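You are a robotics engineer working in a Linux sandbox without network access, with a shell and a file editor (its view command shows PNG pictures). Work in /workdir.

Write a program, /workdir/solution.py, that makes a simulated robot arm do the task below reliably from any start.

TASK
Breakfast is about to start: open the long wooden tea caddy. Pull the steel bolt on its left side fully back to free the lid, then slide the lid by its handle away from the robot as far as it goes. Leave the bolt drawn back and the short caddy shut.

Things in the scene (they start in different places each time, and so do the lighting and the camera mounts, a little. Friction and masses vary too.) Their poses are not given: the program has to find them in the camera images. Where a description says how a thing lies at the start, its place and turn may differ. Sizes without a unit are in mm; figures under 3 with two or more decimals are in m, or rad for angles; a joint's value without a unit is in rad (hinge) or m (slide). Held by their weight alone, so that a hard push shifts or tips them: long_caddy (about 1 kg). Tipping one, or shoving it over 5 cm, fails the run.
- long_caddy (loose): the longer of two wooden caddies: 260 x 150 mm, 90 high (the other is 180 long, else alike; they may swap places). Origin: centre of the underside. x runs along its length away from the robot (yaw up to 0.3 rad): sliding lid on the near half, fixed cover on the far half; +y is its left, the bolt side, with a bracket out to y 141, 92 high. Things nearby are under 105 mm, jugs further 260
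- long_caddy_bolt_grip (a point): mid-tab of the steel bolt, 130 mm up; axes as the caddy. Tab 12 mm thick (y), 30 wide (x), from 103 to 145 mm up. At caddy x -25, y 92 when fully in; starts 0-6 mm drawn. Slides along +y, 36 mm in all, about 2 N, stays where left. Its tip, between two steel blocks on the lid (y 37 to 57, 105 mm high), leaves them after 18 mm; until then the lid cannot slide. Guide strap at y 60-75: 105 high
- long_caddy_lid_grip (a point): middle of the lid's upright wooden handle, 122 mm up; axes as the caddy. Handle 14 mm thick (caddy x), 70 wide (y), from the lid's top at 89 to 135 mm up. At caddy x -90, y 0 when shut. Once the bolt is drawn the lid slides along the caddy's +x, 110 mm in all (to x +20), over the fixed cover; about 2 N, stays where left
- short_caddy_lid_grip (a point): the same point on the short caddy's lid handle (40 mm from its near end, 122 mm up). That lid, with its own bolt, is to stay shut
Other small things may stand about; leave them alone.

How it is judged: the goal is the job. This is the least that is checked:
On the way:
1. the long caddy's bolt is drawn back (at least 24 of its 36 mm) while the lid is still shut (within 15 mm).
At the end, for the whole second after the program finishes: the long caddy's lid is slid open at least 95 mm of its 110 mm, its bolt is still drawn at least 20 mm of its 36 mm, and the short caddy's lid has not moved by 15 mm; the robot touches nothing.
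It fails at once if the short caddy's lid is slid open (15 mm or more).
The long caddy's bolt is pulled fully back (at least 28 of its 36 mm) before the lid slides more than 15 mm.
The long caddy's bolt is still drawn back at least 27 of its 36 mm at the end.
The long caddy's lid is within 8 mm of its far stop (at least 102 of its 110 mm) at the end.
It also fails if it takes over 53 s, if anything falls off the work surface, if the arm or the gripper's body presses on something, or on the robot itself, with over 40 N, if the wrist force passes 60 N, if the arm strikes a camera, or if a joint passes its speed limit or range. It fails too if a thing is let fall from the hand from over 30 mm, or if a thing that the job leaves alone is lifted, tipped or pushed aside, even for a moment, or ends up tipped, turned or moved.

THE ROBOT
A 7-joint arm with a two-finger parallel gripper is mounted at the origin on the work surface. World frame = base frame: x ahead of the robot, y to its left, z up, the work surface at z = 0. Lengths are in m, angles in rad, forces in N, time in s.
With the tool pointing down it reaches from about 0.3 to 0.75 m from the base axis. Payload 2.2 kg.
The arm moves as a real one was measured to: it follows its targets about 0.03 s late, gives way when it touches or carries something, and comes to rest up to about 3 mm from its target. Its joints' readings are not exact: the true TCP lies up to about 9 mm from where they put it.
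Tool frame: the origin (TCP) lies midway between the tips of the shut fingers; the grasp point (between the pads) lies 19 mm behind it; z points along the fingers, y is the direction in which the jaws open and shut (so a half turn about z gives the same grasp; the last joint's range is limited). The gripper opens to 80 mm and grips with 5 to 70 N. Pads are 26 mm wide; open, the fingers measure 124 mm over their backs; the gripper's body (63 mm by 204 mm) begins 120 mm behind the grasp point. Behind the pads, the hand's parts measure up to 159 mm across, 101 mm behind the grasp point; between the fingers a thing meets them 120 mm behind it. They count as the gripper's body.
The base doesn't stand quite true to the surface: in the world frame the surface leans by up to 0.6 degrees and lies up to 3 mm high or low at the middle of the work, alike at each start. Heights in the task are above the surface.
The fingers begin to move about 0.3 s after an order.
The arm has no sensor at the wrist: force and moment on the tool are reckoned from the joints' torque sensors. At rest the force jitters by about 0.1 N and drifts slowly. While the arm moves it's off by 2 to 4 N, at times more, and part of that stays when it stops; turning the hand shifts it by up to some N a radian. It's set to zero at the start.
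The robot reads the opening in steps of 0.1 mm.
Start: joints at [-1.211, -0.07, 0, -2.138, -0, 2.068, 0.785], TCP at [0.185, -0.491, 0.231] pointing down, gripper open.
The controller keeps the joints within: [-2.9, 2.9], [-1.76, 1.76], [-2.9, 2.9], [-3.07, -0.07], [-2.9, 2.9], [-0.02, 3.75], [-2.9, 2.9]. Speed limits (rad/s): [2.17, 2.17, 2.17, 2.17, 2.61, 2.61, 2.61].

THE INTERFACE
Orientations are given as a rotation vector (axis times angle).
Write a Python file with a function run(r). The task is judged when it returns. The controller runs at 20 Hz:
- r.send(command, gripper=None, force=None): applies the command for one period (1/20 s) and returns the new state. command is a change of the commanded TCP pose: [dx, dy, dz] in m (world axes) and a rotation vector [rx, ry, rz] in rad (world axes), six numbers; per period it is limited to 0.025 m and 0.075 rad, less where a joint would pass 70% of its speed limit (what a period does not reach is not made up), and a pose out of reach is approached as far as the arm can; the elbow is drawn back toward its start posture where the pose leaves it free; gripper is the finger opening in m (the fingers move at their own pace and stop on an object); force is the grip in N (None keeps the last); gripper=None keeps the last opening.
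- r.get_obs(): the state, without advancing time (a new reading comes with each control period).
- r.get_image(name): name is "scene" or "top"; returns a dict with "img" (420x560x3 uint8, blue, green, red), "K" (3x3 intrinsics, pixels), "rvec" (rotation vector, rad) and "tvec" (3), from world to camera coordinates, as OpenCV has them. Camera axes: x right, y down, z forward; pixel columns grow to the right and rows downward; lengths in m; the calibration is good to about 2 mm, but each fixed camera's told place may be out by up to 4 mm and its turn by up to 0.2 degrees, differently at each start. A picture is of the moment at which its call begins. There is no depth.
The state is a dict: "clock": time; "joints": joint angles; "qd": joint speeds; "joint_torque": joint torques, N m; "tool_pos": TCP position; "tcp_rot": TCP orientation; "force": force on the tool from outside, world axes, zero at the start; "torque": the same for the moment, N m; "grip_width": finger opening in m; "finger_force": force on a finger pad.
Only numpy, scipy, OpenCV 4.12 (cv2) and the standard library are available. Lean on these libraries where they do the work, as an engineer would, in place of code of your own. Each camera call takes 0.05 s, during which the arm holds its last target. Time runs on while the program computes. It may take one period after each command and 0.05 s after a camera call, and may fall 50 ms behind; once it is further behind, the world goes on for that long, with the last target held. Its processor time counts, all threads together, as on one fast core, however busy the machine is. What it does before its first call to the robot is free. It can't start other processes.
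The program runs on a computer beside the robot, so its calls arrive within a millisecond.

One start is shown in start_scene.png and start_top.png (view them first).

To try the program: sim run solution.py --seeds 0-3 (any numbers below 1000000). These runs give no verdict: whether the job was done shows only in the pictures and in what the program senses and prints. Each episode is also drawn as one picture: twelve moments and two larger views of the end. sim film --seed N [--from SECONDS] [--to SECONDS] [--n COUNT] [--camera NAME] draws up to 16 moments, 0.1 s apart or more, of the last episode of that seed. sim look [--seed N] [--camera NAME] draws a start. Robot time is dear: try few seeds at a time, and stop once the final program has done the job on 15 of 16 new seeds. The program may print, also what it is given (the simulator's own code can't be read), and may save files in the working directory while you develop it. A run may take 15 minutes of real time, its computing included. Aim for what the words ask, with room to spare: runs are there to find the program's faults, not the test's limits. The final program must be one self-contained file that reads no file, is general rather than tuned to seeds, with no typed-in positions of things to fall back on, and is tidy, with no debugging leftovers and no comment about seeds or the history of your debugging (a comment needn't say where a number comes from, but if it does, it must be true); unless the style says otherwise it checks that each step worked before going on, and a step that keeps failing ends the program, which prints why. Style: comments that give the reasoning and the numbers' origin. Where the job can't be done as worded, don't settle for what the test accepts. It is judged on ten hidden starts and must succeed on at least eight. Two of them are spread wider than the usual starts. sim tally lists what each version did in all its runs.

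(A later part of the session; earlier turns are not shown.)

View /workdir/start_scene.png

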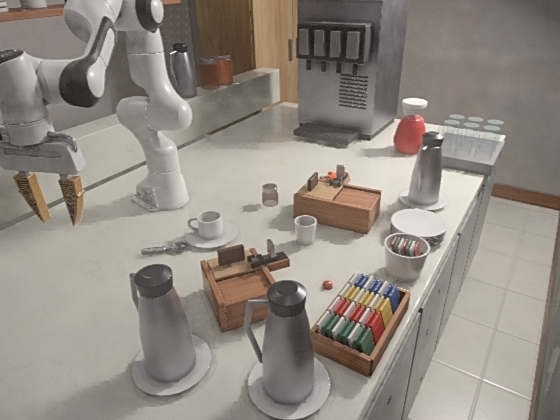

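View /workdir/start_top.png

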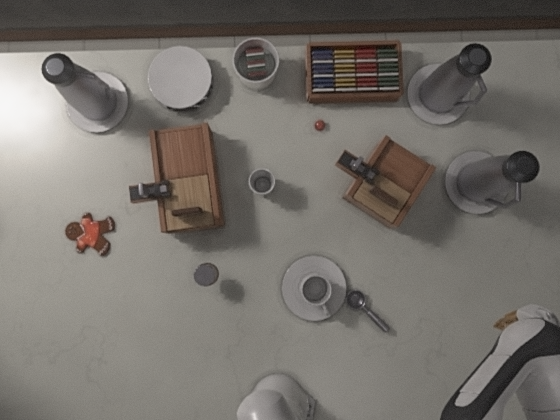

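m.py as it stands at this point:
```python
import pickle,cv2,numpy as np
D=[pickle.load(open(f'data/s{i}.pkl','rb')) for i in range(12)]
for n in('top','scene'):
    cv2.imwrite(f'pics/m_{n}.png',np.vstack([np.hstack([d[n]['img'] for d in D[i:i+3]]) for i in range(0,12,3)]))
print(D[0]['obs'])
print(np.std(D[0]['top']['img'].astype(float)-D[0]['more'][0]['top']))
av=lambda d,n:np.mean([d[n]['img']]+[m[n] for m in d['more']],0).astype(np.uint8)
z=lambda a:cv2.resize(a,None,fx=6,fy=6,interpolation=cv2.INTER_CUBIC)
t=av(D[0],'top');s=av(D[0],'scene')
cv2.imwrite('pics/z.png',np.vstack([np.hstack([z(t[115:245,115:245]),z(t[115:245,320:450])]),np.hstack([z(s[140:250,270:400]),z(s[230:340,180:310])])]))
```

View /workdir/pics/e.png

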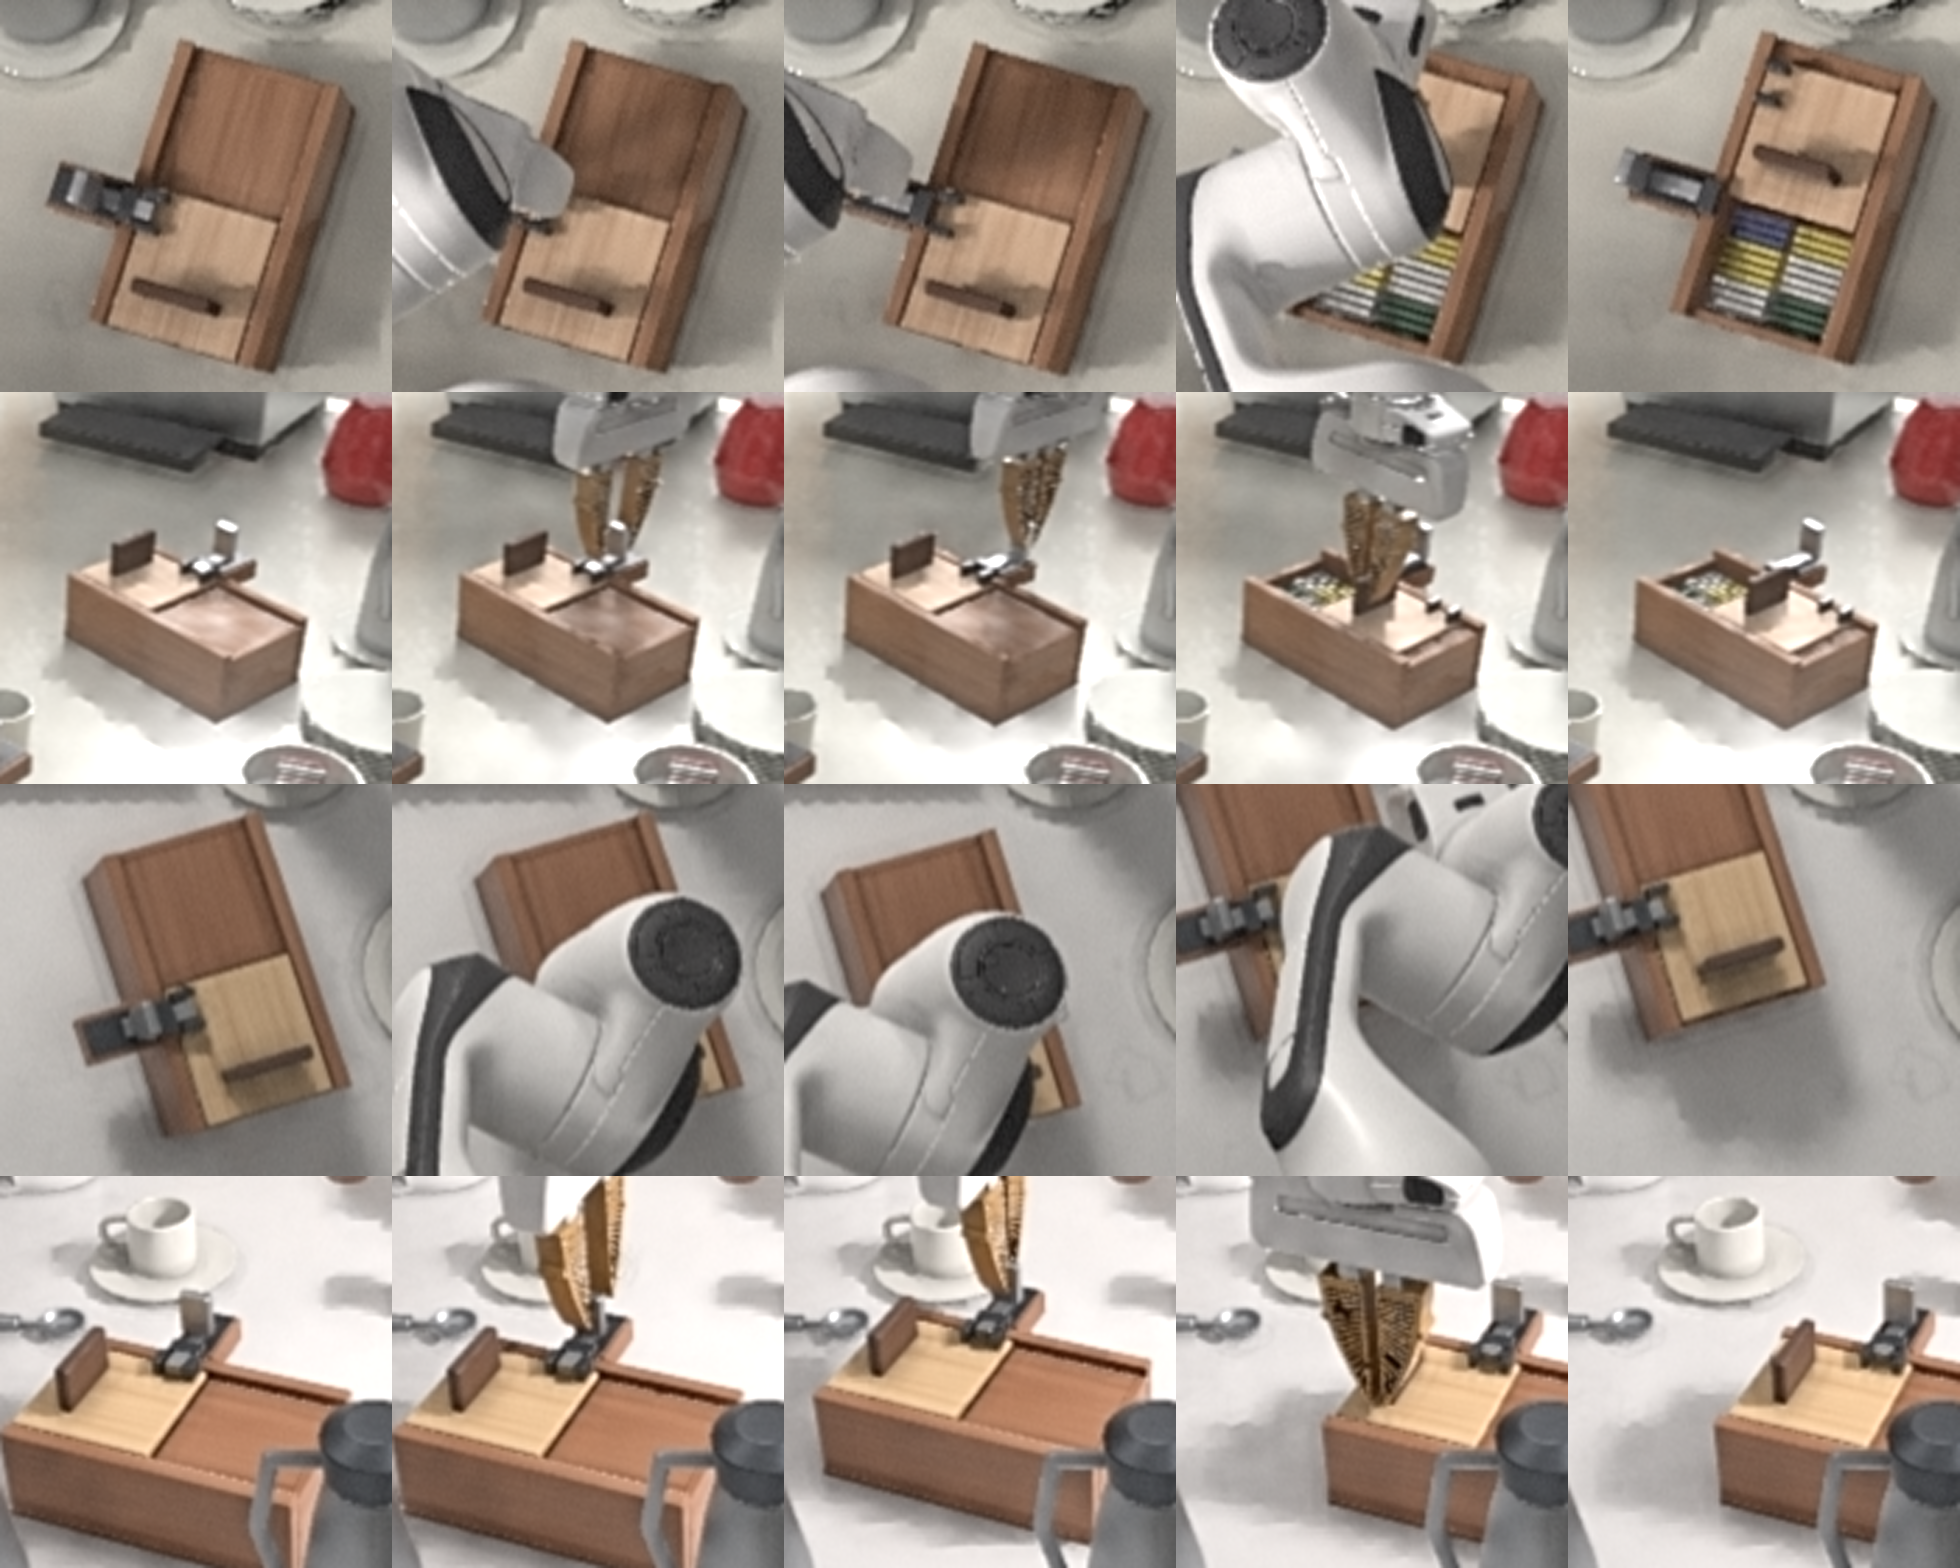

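```bash
cd /workdir; cat > solution.py <<'E'
"""Open the long tea caddy: draw its bolt, then slide its lid to the far stop.

The top camera finds the caddy. Camera and arm together may be out by some
15 mm, so the lid's height and the face of each grip are then found by touch.

The counter holds the caddy with little more than 2 N (measured), which is no
more than its bolt and lid need: a plain pull can drag the whole caddy. So the
hand presses down while it slides them. That anchors the caddy and makes the
end stops firm enough to feel. The camera checks each stroke afterwards.

Units are m, rad, N and s. A pose is the caddy's (x, y, yaw) in the world.
"""
from collections import namedtuple

import cv2
import numpy as np
from scipy.ndimage import map_coordinates, maximum_filter
from scipy.spatial.transform import Rotation

# The caddy, from the task's description.
LENGTH, WIDTH, HEIGHT, LID_TOP = 0.260, 0.150, 0.090, 0.089

# A sliding part: the middle of its grip when shut (caddy x, y), the direction
# in which it opens (angle from caddy x), its stroke and its grip's thickness,
# all from the task; then the fingertips' height and the downward push.
Slider = namedtuple("Slider", "name x y angle stroke thickness tip_z press")
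# Tips 9 mm above the guide strap. The tab overhangs the caddy's side, where a
# push tends to tip it, so the push only doubles the 10 N on the counter.
BOLT = Slider("bolt", -0.025, 0.092, np.pi / 2, 0.036, 0.012, 0.114, 10.0)
# Pads on the handle's middle. It lies over the base and can take more push.
LID = Slider("lid", -0.090, 0.0, 0.0, 0.110, 0.014, 0.103, 16.0)

PERIOD = 0.05
UP = np.array([0.0, 0.0, 1.0])
TRAVEL_Z = 0.30     # fingertips 40 mm above the jugs, the tallest things
HOVER_Z = 0.175     # 30 mm above the tab, the caddy's highest part
JAW_GAP = 0.058     # 22 mm of room on either side of a grip
GRIP_FORCE = 60.0   # carries the push by friction and holds the caddy level
TOUCH_FORCE = 0.3   # a free pad reads up to 0.1 N, one pushing a slider 0.7 N
LAST_TRY_AT = 38.0  # a stroke and its check take under 15 s of the 53 s


class StepFailed(Exception):
    """A step did not work, and going on could do harm."""


# ------------------------------------------------------------------ vision

def direction(angle):
    return np.array([np.cos(angle), np.sin(angle), 0.0])


def to_world(pose, points):
    """Caddy-frame points, of any leading shape, in the world."""
    turn = Rotation.from_euler("z", pose[2]).as_matrix()
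    return np.asarray(points) @ turn.T + [pose[0], pose[1], 0.0]


class View:
    """The top camera's picture, as layers that are sampled at world points."""

    def __init__(self, r):
        shots = [r.get_image("top") for _ in range(3)]  # averaged against noise
        self.K, self.tvec = np.array(shots[0]["K"]), np.ravel(shots[0]["tvec"])
        self.rot = Rotation.from_rotvec(np.ravel(shots[0]["rvec"])).as_matrix()
        self.eye = -self.rot.T @ self.tvec
        img = np.mean([s["img"] for s in shots], axis=0, dtype=np.float32)
        # The counter fills most of the picture, so dividing by the median
        # colour takes out the light's strength and tint.
        blue, green, red = cv2.split(img / np.median(img[::4, ::4], axis=(0, 1)))
        total = blue + green + red + 0.1  # the 0.1 calms near-black pixels
        # Both are scaled so that a clear edge is a step of 1 or more.
        self.wood = (red - blue) / total / 0.1
        self.light = np.log(total) / 0.3

    def sample(self, layer, points):
        q = (points @ self.rot.T + self.tvec) @ self.K.T
        rows, cols = q[..., 1] / q[..., 2], q[..., 0] / q[..., 2]
        return map_coordinates(layer, [rows, cols], order=1, mode="nearest")


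def rough_poses(view):
    """The three wooden patches most like the long caddy's rectangle."""
    cell, half, rim = 0.005, 38, 0.03  # a cell is two pixels
    x, y = np.mgrid[0.1:1.0:cell, -0.75:0.75:cell]  # all the arm can reach
    wood = view.sample(view.wood, np.dstack([x, y, np.full_like(x, HEIGHT)]))
    wood = np.clip(wood, 0, 1).astype(np.float32)
    dx, dy = np.mgrid[-half:half + 1, -half:half + 1] * cell
    yaws = np.linspace(-0.6, 0.6, 25)  # twice the stated range
    scores = []
    for yaw in yaws:
        along = abs(dx * np.cos(yaw) + dy * np.sin(yaw)) - LENGTH / 2
        across = abs(dy * np.cos(yaw) - dx * np.sin(yaw)) - WIDTH / 2
        outside = np.maximum(along, across)
        body, ring = outside < 0, (outside >= 0) & (outside < rim)
        template = (body / body.sum() - ring / ring.sum()).astype(np.float32)
        scores.append(cv2.matchTemplate(wood, template, cv2.TM_CCORR))
    best, which = np.max(scores, axis=0), np.argmax(scores, axis=0)
    peaks = np.argwhere(best == maximum_filter(best, round(WIDTH / cell)))
    peaks = sorted(peaks, key=lambda p: -best[tuple(p)])[:3]
    return [np.array([x[i + half, 0], y[0, j + half], yaws[which[i, j]]])
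            for i, j in peaks]


# An edge is (end, other end, direction in which the layer falls, layer), in
# the caddy's frame in mm. Sizes the task doesn't give were read off pictures.

def body_edges(view, pose):
    """Upper edges only: reflections in the counter blur the lower ones."""
    edges = [((130, -55, 82), (130, 55, 82), (1, 0, 0), view.wood),    # far end
             ((-5, 80, 93), (-5, 135, 93), (-1, 0, 0), view.light),    # bracket
             ((-45, 80, 93), (-45, 135, 93), (1, 0, 0), view.light)]
    eye_y = (view.eye - to_world(pose, (0, 0, 0))) @ direction(pose[2] + np.pi / 2)
    for side in (-1, 1):
        if side * eye_y < WIDTH / 2:  # wall hidden: its rim meets the counter
            edges.append(((-125, 75 * side, 90), (125, 75 * side, 90),
                          (0, side, 0), view.wood))
    return edges


def lid_edges(view, slide):
    """The pale lid's far end and sides, and both sides of its dark handle."""
    s = slide * 1000
    return [((s, -52, 89), (s, 28, 89), (1, 0, 0), view.light),
            ((s - 120, -58, 89), (s - 6, -58, 89), (0, -1, 0), view.light),
            ((s - 120, 58, 89), (s - 55, 58, 89), (0, 1, 0), view.light),
            ((s - 97, -30, 133), (s - 97, 30, 133), (1, 0, 0), view.light),
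            ((s - 83, -30, 133), (s - 83, 30, 133), (-1, 0, 0), view.light)]


def edge_scores(view, pose, edges, shifts):
    """Mean contrast (-1 to 1) on the edges, for each caddy-frame shift."""
    contrasts = []
    for a, b, normal, layer in edges:
        count = int(np.linalg.norm(np.subtract(a, b)) / 5)  # every two pixels
        points = np.linspace(a, b, count) / 1000 + shifts[:, None]
        side = 0.002 * np.array(normal)  # about a pixel
        step = (view.sample(layer, to_world(pose, points - side))
                - view.sample(layer, to_world(pose, points + side)))
        contrasts.append(np.tanh(step))  # no single strong edge may decide
    return np.hstack(contrasts).mean(axis=1)


def fit_pose(view, pose, slide, reach):
    """Best (score, pose) within reach of a guess.

    The search is exhaustive because the rails' parallel edges, 17 mm apart,
    trap a local fit. A second, finer pass follows the first.
    """
    edges = body_edges(view, pose) + lid_edges(view, slide)
    for span, cell, turn in ((reach, 0.002, 0.08), (0.002, 0.0005, 0.016)):
        steps = np.arange(-span, span + cell / 2, cell)
        shifts = np.array([(dx, dy, 0.0) for dx in steps for dy in steps])
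        fits = []
        for yaw in pose[2] + np.linspace(-turn, turn, 9):
            turned = (pose[0], pose[1], yaw)
            scores = edge_scores(view, turned, edges, shifts)
            x, y, _ = to_world(turned, shifts[scores.argmax()])
            fits.append((scores.max(), np.array([x, y, yaw])))
        score, pose = max(fits, key=lambda fit: fit[0])
    return score, pose


def find_caddy(view, guesses, slide=0.0, reach=0.016):
    score, pose = max((fit_pose(view, g, slide, reach) for g in guesses),
                      key=lambda fit: fit[0])
    if score < 0.35:
        raise StepFailed(f"the long caddy can't be made out (match {score:.2f})")
    return pose


def lid_opening(view, pose):
    """How far the lid is seen to stand open."""
    slides = np.arange(-0.005, LID.stroke + 0.005, 0.0005)
    shifts = np.outer(slides, (1, 0, 0))
    return slides[edge_scores(view, pose, lid_edges(view, 0.0), shifts).argmax()]


# ------------------------------------------------------------------ motion

class Arm:
    """Keeps the commanded pose, since the interface only takes changes."""

    def __init__(self, r):
        self.r, self.state = r, r.get_obs()
        self.target = self.position
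        self.turn = Rotation.from_rotvec(self.state["tcp_rot"])

    @property
    def position(self):
        return np.array(self.state["tool_pos"])

    def step(self, shift=(0, 0, 0), spin=(0, 0, 0), **jaws):
        self.state = self.r.send(np.r_[shift, spin].astype(float), **jaws)
        self.target = self.target + shift
        self.turn = Rotation.from_rotvec(spin) * self.turn

    def rest(self, seconds, **jaws):
        """Hold still; return the mean force, a zero for what comes next."""
        forces = []
        for _ in range(round(seconds / PERIOD)):
            self.step(**jaws)
            forces.append(self.state["force"])
        return np.mean(forces, axis=0)

    def move(self, goal, heading=None, speed=0.4):
        """Go straight to goal, tool down, the jaws opening across heading.

        Peaks of 0.4 m/s and 1.1 rad/s keep clear of the controller's limits,
        so no part of a command is dropped.
        """
        shift, spin = goal - self.target, np.zeros(3)
        if heading is not None:
            down = Rotation.from_euler("xz", [np.pi, heading])
            spin = (down * self.turn.inv()).as_rotvec()
        # The smooth ramp peaks at 1.5 times its mean speed.
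        seconds = 1.5 * max(np.linalg.norm(shift) / speed,
                            np.linalg.norm(spin) / 1.1, 0.3)
        t = np.linspace(0, 1, int(seconds / PERIOD) + 2)
        for share in np.diff(t * t * (3 - 2 * t)):
            self.step(share * shift, share * spin)

    def rise(self, z):
        self.move(np.r_[self.target[:2], max(z, self.target[2])])

    def feel(self, way, distance, speed):
        """Creep along way until a finger touches; return whether one did."""
        for _ in range(round(distance / (speed * PERIOD))):
            self.step(way * speed * PERIOD)
            if self.state["finger_force"] > TOUCH_FORCE:
                return True
        return False


def jaw_heading(pose, part):
    """Jaws along the part's slide; of the two ways, that within joint 7's range."""
    return pose[2] + np.pi / 2 - part.angle


def height_error(arm, pose):
    """Touch the lid with shut fingers; return how much too high z reads."""
    arm.step(gripper=0.0, force=20.0)
    arm.rise(TRAVEL_Z)
    spot = (-0.040, -0.010)  # middle of the bare lid beyond the handle
    arm.move(to_world(pose, (*spot, TRAVEL_Z)), jaw_heading(pose, BOLT))
    # Arm (9 mm), counter height (3 mm) and lean add up to less than 20 mm.
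    arm.move(to_world(pose, (*spot, LID_TOP + 0.022)), speed=0.3)
    if not arm.feel(-UP, 0.044, 0.02):
        raise StepFailed("no lid was felt where the camera saw it")
    return arm.position[2] - LID_TOP


def grip(arm, pose, part, opened, z_error):
    """Grip the part; return its middle in the arm's readings, or None."""
    way = direction(pose[2] + part.angle)
    arm.step(gripper=JAW_GAP)
    arm.move(to_world(pose, (part.x, part.y, HOVER_Z + z_error)) + way * opened,
             jaw_heading(pose, part))
    if arm.feel(-UP, HOVER_Z - part.tip_z, 0.06):
        print(f"a finger landed on something above the {part.name}")
        return None
    # Closing off-centre would shove the caddy. So the rear finger first finds
    # the grip's face, moving in the direction in which the part is to go.
    if not arm.feel(way, JAW_GAP - part.thickness, 0.02):
        print(f"the {part.name} was not felt between the fingers")
        return None
    slack = way * (arm.state["grip_width"] - part.thickness) / 2
    middle = arm.position - slack
    arm.step(gripper=0.0, force=GRIP_FORCE)  # the hand leads: jaws start 0.3 s late
    arm.move(arm.target + way * ((middle - arm.target) @ way))
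    arm.rest(0.5)
    if abs(arm.state["grip_width"] - part.thickness) > 0.005:  # the pads yield
        print(f"the jaws shut to {arm.state['grip_width']:.4f} m on the {part.name}")
        return None
    return middle


def slide(arm, way, part, start, remaining):
    """Press down and slide the gripped part to its stop; return the travel."""
    zero = arm.rest(0.2)

    def bear_down(push):
        # The arm gives about 0.5 mm per N: this takes out a fifth of the
        # error in each period.
        error = arm.state["force"][2] - zero[2] - push
        return UP * np.clip(0.0001 * error, -0.001, 0.001)

    for _ in range(14):
        arm.step(bear_down(part.press))
    lags = []
    while (arm.target - start) @ way < remaining + 0.008:
        travel = (arm.position - start) @ way
        speed = 0.04 if remaining - travel > 0.036 else 0.02
        arm.step(way * speed * PERIOD + bear_down(part.press))
    travel = (arm.position - start) @ way
    for _ in range(8):
        arm.step(bear_down(0.0) + way * 0.3 * ((arm.position - arm.target) @ way))
    return travel


def let_go(arm):
    arm.rest(0.7, gripper=JAW_GAP)  # 0.3 s of delay, then about 0.1 m/s
    arm.rise(HOVER_Z + 0.02)


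def stroke(arm, pose, part, opened, z_error):
    """One try at opening a part; return how far the hand carried it."""
    start, travel = grip(arm, pose, part, opened, z_error), 0.0
    if start is not None:
        way = direction(pose[2] + part.angle)
        travel = slide(arm, way, part, start, part.stroke - opened)
    let_go(arm)
    # Draw back toward the base, out of the top camera's sight of the caddy.
    bearing = np.arctan2(pose[1], pose[0])
    bearing += np.sign(bearing) * 0.35
    arm.move(0.32 * direction(bearing) + UP * 0.21, jaw_heading(pose, LID))
    return travel


# --------------------------------------------------------------------- job

def draw_bolt(arm, pose, z_error):
    """Draw the bolt; return the caddy's pose afterwards."""
    drawn, tab = 0.0, (BOLT.x, BOLT.y, 0.0)
    for _ in range(2):
        travel = stroke(arm, pose, BOLT, drawn, z_error)
        before, pose = pose, find_caddy(View(arm.r), [pose])
        way = direction(pose[2] + BOLT.angle)
        dragged = (to_world(pose, tab) - to_world(before, tab)) @ way
        drawn += travel - dragged
        print(f"bolt drawn by {drawn * 1000:.1f} mm, caddy moved {dragged * 1000:.1f} mm")
        if drawn > BOLT.stroke - 0.007:
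            return pose
    raise StepFailed("the bolt did not come fully back")


def open_lid(arm, pose, z_error):
    opened = 0.0
    while arm.state["clock"] < LAST_TRY_AT:
        travel = stroke(arm, pose, LID, opened, z_error)
        view = View(arm.r)
        before, pose = pose, find_caddy(view, [pose], min(opened + travel, LID.stroke))
        opened = lid_opening(view, pose)
        moved = np.linalg.norm(pose[:2] - before[:2])
        print(f"lid open {opened * 1000:.1f} mm, caddy moved {moved * 1000:.1f} mm")
        if opened > LID.stroke - 0.004:
            return
    raise StepFailed("the lid is not at its far stop, and no time is left")


def run(r):
    arm = Arm(r)
    try:
        view = View(r)
        pose = find_caddy(view, rough_poses(view))
        z_error = height_error(arm, pose)
        arm.rise(HOVER_Z + z_error)
        pose = draw_bolt(arm, pose, z_error)
        open_lid(arm, pose, z_error)
    except StepFailed as why:
        print(f"Stopped: {why}")
        let_go(arm)
E
cat > wrap.txt <<'E'

import pickle,sys
_run=run
class _R:
    def __init__(s,r):s.r=r;s.log=[];s.pics=[];s.cmd=np.array(r.get_obs()['tool_pos'])
    def get_obs(s):return s.r.get_obs()
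    def get_image(s,n):
        p=s.r.get_image(n);s.pics.append(p);return p
    def send(s,c,**k):
        o=s.r.send(c,**k);s.cmd=s.cmd+c[:3];s.log.append(dict(o,cmd=s.cmd,tag=_T[-1]));return o
_T=['']
def _tag(f):
    def g(*a,**k):
        _T.append(f.__name__+''.join(x.name for x in a if isinstance(x,Slider)))
        try:return f(*a,**k)
        finally:_T.pop()
    return g
grip,slide,height_error,let_go=map(_tag,(grip,slide,height_error,let_go))
def run(r):
    w=_R(r)
    try:_run(w)
    finally:
        f='data/r%d.pk'%(abs(w.pics[0]['rvec']).sum()*1e7%1e6);print(f)
        pickle.dump((w.log,w.pics,r.get_image('scene')),open(f,'wb'))
E
cat > t2.py <<'E'
from solution import *
import pickle,time
class F:
    def __init__(s,p):s.p=list(p)
    def get_image(s,n):return s.p.pop(0)
if __name__=='__main__':
  for i in range(12):
    d=pickle.load(open(f'data/s{i}.pkl','rb'));t=time.process_time()
    v=View(F([d['top']]+[{'img':m['top']} for m in d['more']]))
    g=rough_poses(v);f=[fit_pose(v,p,0,.016) for p in g]
    print(i,np.round([x[0] for x in f],2),f[0][1].round(4),((f[0][1]-g[0])*1000).round(),round(lid_opening(v,f[0][1])*1000,1),round(time.process_time()-t,2))
  pose,log,pics=pickle.load(open('data/e_1.pkl','rb'))
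  v=View(F(pics[-1]['top']*2));s,p=fit_pose(v,np.array([.584,.285,-.294]),.11,.016);print(s,p,lid_opening(v,p))
  print(np.round([o['finger_force'] for o in log[:260]],2))
E
python3 t2.py
```

```text
0 [0.68 0.37 0.24] [ 0.5873  0.2863 -0.306 ] [  2.  11. -56.] -0.0 0.32
1 [0.74 0.41 0.11] [ 0.5439 -0.3518  0.278 ] [-1. -2. 28.] 0.5 0.31
2 [0.7  0.35 0.24] [ 0.5349  0.1986 -0.254 ] [-0.  4. -4.] -0.0 0.3
3 [0.73 0.36 0.07] [ 0.5815 -0.1799  0.058 ] [1. 0. 8.] -0.0 0.3
4 [0.63 0.33 0.05] [ 0.6049  0.1416 -0.266 ] [ -0.   2. -16.] -0.0 0.3
5 [0.62 0.23 0.07] [ 0.6057 -0.3023 -0.14  ] [  6.  -2. -40.] -0.5 0.31
6 [0.62 0.39 0.06] [ 0.5219  0.2904 -0.082 ] [  2.  10. -32.] 0.5 0.3
7 [0.72 0.36 0.12] [ 0.5241 -0.3393 -0.158 ] [-1.  1. -8.] -0.0 0.3
8 [0.67 0.28 0.06] [0.5493 0.2994 0.16  ] [ -1.   4. -40.] 0.5 0.3
9 [0.68 0.35 0.19] [ 0.4929 -0.3048  0.162 ] [-2.  0. 12.] -0.0 0.31
10 [0.63 0.23 0.23] [ 0.5285  0.1253 -0.224 ] [ -1.   0. -24.] -0.0 0.32
11 [0.72 0.43 0.24] [ 0.4512  0.2509 -0.29  ] [  1.   6. -40.] -0.0 0.3
0.67892456 [ 0.59455861  0.27501172 -0.294     ] 0.1099999999999999
[ 0.    0.    0.    0.    0.    0.    0.    0.    0.    0.    0.    0.
  0.    0.    0.    0.    0.    0.    0.    0.    0.    0.    0.    0.
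  0.    0.    0.    0.    0.    0.    0.    0.    0.    0.    0.    0.
  0.    0.    0.    0.    0.    0.    0.    0.    0.    0.    0.    0.
  0.    0.    0.    0.    0.    0.    0.    0.    0.    0.    0.    0.
  0.    0.    0.    0.    0.    0.    0.    0.    0.    0.    0.    0.
  0.    0.    0.    0.    0.    0.    0.    0.    0.    0.    0.    0.
  0.    0.    0.    0.    0.    0.    0.    0.    0.    0.    0.    0.
  0.    0.    0.    0.    0.    0.    0.    0.    0.    0.    0.    0.
  0.    0.    0.    0.    0.    0.    0.    0.    0.    0.    0.    0.
  0.    0.    0.    0.    0.    0.    0.    0.    0.    0.    0.    0.
  0.    0.    0.    0.    0.    0.    0.    0.    0.    0.    0.    0.
  0.    0.    0.    0.    0.    0.    0.    0.    0.    1.02  1.86  2.24
  2.53  2.93  3.59  4.    4.31  4.51  4.54  4.51  4.52  3.09  0.    0.
  0.    0.    0.    0.    0.    0.    0.    0.    0.    0.    0.    0.
  0.    0.    0.    0.    0.    0.    0.    0.    0.    0.    0.    0.
  0.    0.    0.    0.    0.    0.    0.    0.    0.43  0.    0.42  0.14
  0.28  0.25  0.22  0.22  0.18  0.05  0.1   0.1   0.1   0.09  0.09  0.1
  0.11  0.11  0.11  0.12  0.12  0.12  0.12  0.78  0.8   0.79  0.79  0.41
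  0.83  0.88  0.86 20.   19.99 19.99 19.99 19.99 19.99 19.99 19.99 19.99
 19.99 19.99 19.99 19.99 19.99 19.99 19.99 19.99 19.99 19.99 19.99 19.99
 19.99 19.99 19.99 19.99 19.99 19.99 19.99 19.99]
```

```bash
cd /workdir; sed -i 's/^TOUCH_FORCE = .*/TOUCH_FORCE = 0.2   # a free pad reads 0 N, one pushing a slider about 0.7 N/; s/    if score < 0.35:/    if score < 0.48:  # measured: the long caddy 0.6 or more, others up to 0.43/' solution.py
cat solution.py wrap.txt > dev.py; sim run dev.py --seeds 0-2
cat > l2.py <<'E'
import pickle,sys,numpy as np
from scipy.spatial.transform import Rotation as R
np.set_printoptions(suppress=True,precision=1,linewidth=250)
for f in sys.argv[1:]:
    log,pics,_=pickle.load(open(f,'rb'));print(f)
    print([(o['tag'],round(o['clock'],1)) for a,o in zip(log,log[1:]) if a['tag']!=o['tag']])
    for tag in('slidebolt','slidelid'):
        L=[o for o in log if o['tag']==tag]
        if not L:continue
        g=lambda k:np.array([o[k] for o in L]);w=g('cmd')[-9]-g('cmd')[0];w[2]=0;w/=np.linalg.norm(w)
        F=g('force')-g('force')[:4].mean(0);P=g('tool_pos')-g('tool_pos')[0]
        print(tag);print(' s',(P@w*1e3)[::2]);print(' lag',((g('cmd')-g('tool_pos'))@w*1e3)[::2]);print(' F',(-F@w)[::2]);print(' Fz',F[::4,2]);print(' z',P[::4,2]*1e3)
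        print(' rot',np.degrees((R.from_rotvec(g('tcp_rot'))*R.from_rotvec(L[0]['tcp_rot']).inv()).magnitude()).max().round(2),g('grip_width')[[0,-1]]*1e3)
E
python3 l2.py $(ls -tr data/r*.pk)
```

```text
seed 0: ran (31.43 s, 0.23 s of it while the program computed)
  peaks (forces smoothed over 0.04 s; joint_speed as a share of its limit): {'wrist_N': 17.87, 'joint_speed': 0.7}
  printed:
    bolt drawn by 31.2 mm, caddy moved 8.4 mm
    lid open 110.0 mm, caddy moved 7.1 mm
    data/r609764.pk
seed 1: ran (29.57 s, 0.33 s of it while the program computed)
  peaks (forces smoothed over 0.04 s; joint_speed as a share of its limit): {'wrist_N': 17.13, 'joint_speed': 0.59}
  printed:
    bolt drawn by 35.9 mm, caddy moved 1.6 mm
    lid open 110.5 mm, caddy moved 7.3 mm
    data/r550293.pk
seed 2: ran (30.46 s, 0.31 s of it while the program computed)
  peaks (forces smoothed over 0.04 s; joint_speed as a share of its limit): {'wrist_N': 17.76, 'joint_speed': 0.63}
  printed:
    bolt drawn by 32.7 mm, caddy moved 7.8 mm
    lid open 110.0 mm, caddy moved 6.5 mm
    data/r90010.pk
seed 0 drawn, picture: /workdir/pics/film_17_0.png
seed 1 drawn, picture: /workdir/pics/film_17_1.png
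seed 2 drawn, picture: /workdir/pics/film_17_2.png
3 run
data/r550293.pk
[('', 4.8), ('gripbolt', 5.3), ('slidebolt', 8.5), ('let_go', 11.8), ('', 13.0), ('griplid', 15.3), ('slidelid', 20.1), ('let_go', 25.5), ('', 26.6)]
slidebolt
 s [ 0.   0.   0.   0.1  0.1  0.1 -0.1 -0.  -0.1  0.1  0.7  4.6  8.   9.  10.6 12.9 15.  16.9 18.8 20.8 22.8 24.8 26.8 28.7 30.8 32.7 34.7 36.6 37.6 38.8 38.5 38.4 38.3]
 lag [0.7 0.7 0.7 0.7 0.6 0.6 0.8 0.8 0.8 2.6 6.  5.1 3.7 4.7 5.1 4.8 4.7 4.8 4.9 4.9 4.9 4.9 4.9 5.  5.  5.  5.  5.1 6.1 3.9 2.2 1.2 0.6]
 F [-0.1  0.1 -0.3 -0.5 -1.2 -1.  -1.3 -1.  -1.3  0.1  2.2  2.4  1.5  2.3  2.3  2.4  2.4  3.   2.6  2.1  1.5  3.1  3.3  2.   2.7  1.9  2.7  5.   4.5  3.   2.4  1.1  0.4]
 Fz [-0.3  0.2  5.7  8.1  9.3  9.8  9.6  9.5 10.6 10.7  9.8  9.8  8.8  8.8  9.4  5.4  2.5]
 z [ 0.  -0.  -0.2 -0.3 -0.3 -0.5 -0.5 -0.5 -0.6 -0.7 -0.7 -0.8 -0.8 -0.8 -1.1 -0.7 -0.6]
 rot 0.48 [9.7 9.7]
slidelid
 s [  0.    0.   -0.   -0.   -0.1   0.2   0.4   0.4   0.5   0.8   3.8   9.1  13.4  17.   21.   25.1  29.1  33.1  37.   41.1  45.1  49.1  53.1  57.1  61.1  65.1  69.1  73.1  76.9  79.2  80.6  82.5  84.7  86.8  88.7  90.7  92.7  94.7  96.7  98.7 100.8
 102.8 104.8 106.7 108.8 110.3 111.  112.8 114.8 116.8 117.6 117.6 117.6 117.7]
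 lag [ 0.1  0.1  0.2  0.2  0.2 -0.1 -0.3 -0.3 -0.3  1.4  2.3  1.   0.8  1.1  1.2  1.1  1.   1.1  1.1  1.1  1.   1.   1.   1.   1.   1.1  1.   1.   0.2 -0.1  0.6  0.7  0.4  0.4  0.5  0.4  0.4  0.4  0.4  0.4  0.4  0.4  0.4  0.4  0.4  0.9  2.1  2.4  2.3
  2.4  0.5  0.2  0.1  0. ]
 F [ 0.1 -0.1 -0.1  0.1  0.4  0.6  1.2  1.1  1.1  1.6  1.8  1.2  1.   1.4  0.1  2.5  1.3  1.2  2.7  0.3  1.5  0.8  0.8  1.6  1.6  1.9  0.4  0.7  0.3  1.6  1.5 -0.4  1.8  0.2  0.8  1.1  1.4 -0.2  0.7  1.2  1.2  1.1  1.2  1.2  0.3  2.   3.2  3.3  2.9
  2.9  1.2  1.  -0.1 -0.1]
 Fz [-0.2  0.6  8.1 13.2 14.5 15.1 16.7 16.2 15.5 15.3 15.7 15.6 17.1 16.  16.  15.7 15.3 15.6 15.6 15.3 16.4 16.  15.6 16.7 15.2 12.9  7.6]
 z [ 0.  -0.  -0.3 -0.4 -0.4 -0.5 -0.4 -0.4 -0.4 -0.3 -0.3 -0.3 -0.2 -0.1 -0.1 -0.1 -0.1 -0.  -0.  -0.  -0.   0.   0.   0.1  0.1  0.2  0.4]
 rot 0.4 [11.7 11.7]
data/r609764.pk
[('', 6.1), ('gripbolt', 6.6), ('slidebolt', 10.7), ('let_go', 14.1), ('', 15.3), ('griplid', 17.6), ('slidelid', 22.0), ('let_go', 27.3), ('', 28.5)]
slidebolt
 s [ 0.  -0.  -0.  -0.  -0.  -0.  -0.  -0.  -0.   0.2  3.3  6.7  8.4 10.1 12.2 14.3 16.2 18.2 20.1 22.1 24.1 26.1 28.  30.  31.7 32.4 33.4 35.3 37.6 39.6 41.1 40.8 40.2 40. ]
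 lag [0.8 0.8 0.8 0.8 0.9 0.8 0.8 0.8 0.8 2.7 2.6 1.1 1.4 1.7 1.6 1.6 1.6 1.7 1.7 1.7 1.7 1.7 1.8 1.9 2.1 3.4 4.4 4.5 4.2 4.3 2.4 1.5 1.2 0.8]
 F [ 0.1  0.  -0.1  0.2  1.   0.9  1.4  1.1  1.5  2.3  2.6  1.7  1.3  2.7  2.1  1.9  1.4  1.7  1.4  2.1  1.9  2.1  2.7  2.3  2.4  4.1  5.6  4.1  3.3  5.9  3.   3.4  2.1  0.9]
 Fz [-0.7  0.3  4.8  7.3  9.  10.  10.1 10.2 11.1  9.7 10.1 10.2 10.2  9.7  9.6  8.8  4.1]
 z [ 0.  -0.  -0.2 -0.4 -0.4 -0.5 -0.4 -0.5 -0.5 -0.4 -0.4 -0.4 -0.6 -1.1 -1.1 -1.  -0.4]
 rot 0.3 [9.7 9.7]
slidelid
 s [  0.    0.    0.   -0.   -0.1   0.2   0.5   0.7   0.8   1.1   4.1   9.7  14.2  17.6  21.4  25.5  29.6  33.6  37.6  41.7  45.8  49.8  53.8  57.8  61.8  65.8  69.9  73.9  77.7  80.1  81.5  83.4  85.7  87.8  89.7  91.7  93.7  95.7  97.8  99.8 101.8
 103.7 105.7 107.8 109.8 110.5 111.2 113.2 115.3 117.1 117.2 117.3 117.3]
 lag [ 0.2  0.2  0.2  0.2  0.2 -0.  -0.3 -0.5 -0.6  1.1  2.1  0.5  0.   0.6  0.7  0.6  0.6  0.6  0.6  0.5  0.4  0.4  0.4  0.4  0.4  0.3  0.3  0.3 -0.5 -0.9 -0.3 -0.2 -0.5 -0.6 -0.6 -0.6 -0.6 -0.6 -0.6 -0.6 -0.6 -0.6 -0.5 -0.6 -0.6  0.7  2.   2.   1.9
  0.6  0.2  0.1 -0. ]
 F [-0.1  0.   0.2  0.5  0.8  0.8  0.8  0.8  0.8  1.8  2.2  1.1  2.2  1.4  2.4  1.6  2.3  1.5  1.3  1.8  0.7  1.4  1.1  1.1  1.9  2.2  2.6  3.2  1.2  1.8  1.4  1.4  1.9  2.3  1.6  2.6  1.9  2.   1.9  1.5  1.7  1.5  2.2  2.3  2.2  4.5  5.3  4.5  4.5
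  4.2  3.6  2.7  2.3]
 Fz [ 0.1  0.9  8.2 11.7 14.3 16.1 17.5 16.9 16.4 15.1 16.1 16.  16.4 16.  15.8 15.4 16.1 16.9 16.1 15.9 16.6 14.7 16.4 15.5 16.6 12.2  5.5]
 z [ 0.   0.  -0.2 -0.4 -0.5 -0.5 -0.4 -0.4 -0.3 -0.3 -0.2 -0.2 -0.1 -0.   0.   0.   0.   0.1  0.2  0.2  0.2  0.3  0.3  0.3  0.3  0.5  0.7]
 rot 0.52 [11.9 11.9]
data/r90010.pk
[('', 5.8), ('gripbolt', 6.2), ('slidebolt', 10.3), ('let_go', 13.8), ('', 14.9), ('griplid', 17.3), ('slidelid', 21.4), ('let_go', 26.7), ('', 27.8)]
slidebolt
 s [ 0.  -0.   0.  -0.   0.   0.   0.   0.   0.   0.2  3.   6.7  8.4 10.  12.1 14.2 16.1 18.1 20.1 22.1 24.1 26.  28.  30.  31.9 33.6 34.3 35.3 37.2 39.4 41.5 42.  41.4 40.9 40.6]
 lag [1.  1.  1.  1.  1.  1.  1.  1.  1.  2.8 3.  1.3 1.6 2.  1.9 1.8 1.9 1.9 1.9 1.9 1.9 1.9 2.  2.  2.  2.3 3.6 4.7 4.8 4.6 4.5 1.9 1.4 1.1 0.8]
 F [-0.1 -0.1  0.   0.6  0.3  0.6  1.4  1.5  1.4  2.6  2.8  1.6  2.4  1.3  2.8  1.6  1.9  2.2  1.5  2.2  1.9  2.1  1.8  2.5  2.2  3.   4.3  4.6  5.2  4.4  3.9  3.9  2.4  1.2  0.4]
 Fz [-0.4  0.5  5.1  7.7  9.3 11.3 10.3 10.9 10.6  9.   9.8  9.7 11.   9.4 10.1  9.7  5.4  1.7]
 z [ 0.  -0.  -0.2 -0.3 -0.4 -0.4 -0.4 -0.3 -0.3 -0.3 -0.3 -0.3 -0.4 -0.7 -1.  -1.  -0.4 -0. ]
 rot 0.3 [9.7 9.7]
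slidelid
 s [  0.    0.   -0.   -0.1   0.3   0.9   1.1   1.3   1.4   1.7   4.8  10.4  14.8  18.2  22.2  26.3  30.4  34.4  38.4  42.4  46.5  50.5  54.5  58.5  62.5  66.5  70.5  74.5  78.3  80.7  82.2  84.1  86.4  88.5  90.4  92.4  94.4  96.4  98.4 100.4 102.5
 104.5 106.4 108.4 110.2 110.2 111.1 113.3 115.5 117.2 117.3 117.3 117.3]
 lag [ 0.5  0.5  0.5  0.5  0.2 -0.4 -0.6 -0.8 -0.9  0.8  1.7  0.1 -0.3  0.2  0.3  0.2  0.1  0.1  0.1  0.   0.  -0.  -0.   0.  -0.  -0.  -0.   0.  -0.9 -1.2 -0.7 -0.6 -0.9 -1.  -0.9 -0.9 -0.9 -0.9 -0.9 -0.9 -1.  -1.  -1.  -0.9 -0.7  1.3  2.4  2.2  2.
  0.7  0.3  0.1  0. ]
 F [ 0.1 -0.1  0.3  0.5  0.7  0.1 -0.3 -0.6  0.3  0.7  1.9  1.6  1.2  1.9  1.6  1.3  2.4  2.   1.4  2.3  2.   1.4  1.4  1.8  2.9  0.2  1.5  1.3  0.7  0.7  1.   1.2  0.3  0.9  2.6  0.5  0.5  1.5  0.9  1.1  1.8  2.5  1.1  0.9  4.3  4.5  5.   4.9  5.3
  4.7  4.2  3.2  2.6]
 Fz [ 0.2  1.   8.6 12.9 14.9 16.4 16.3 16.4 16.  16.4 15.5 16.1 16.5 15.6 15.5 15.9 16.9 15.7 15.8 15.  16.1 17.2 19.1 17.1 16.5 11.1  4.8]
 z [ 0.  -0.  -0.2 -0.4 -0.4 -0.4 -0.4 -0.3 -0.2 -0.2 -0.1 -0.1 -0.   0.1  0.1  0.1  0.1  0.2  0.2  0.3  0.3  0.3  0.4  0.5  0.5  0.6  0.8]
 rot 0.56 [11.9 11.9]
```

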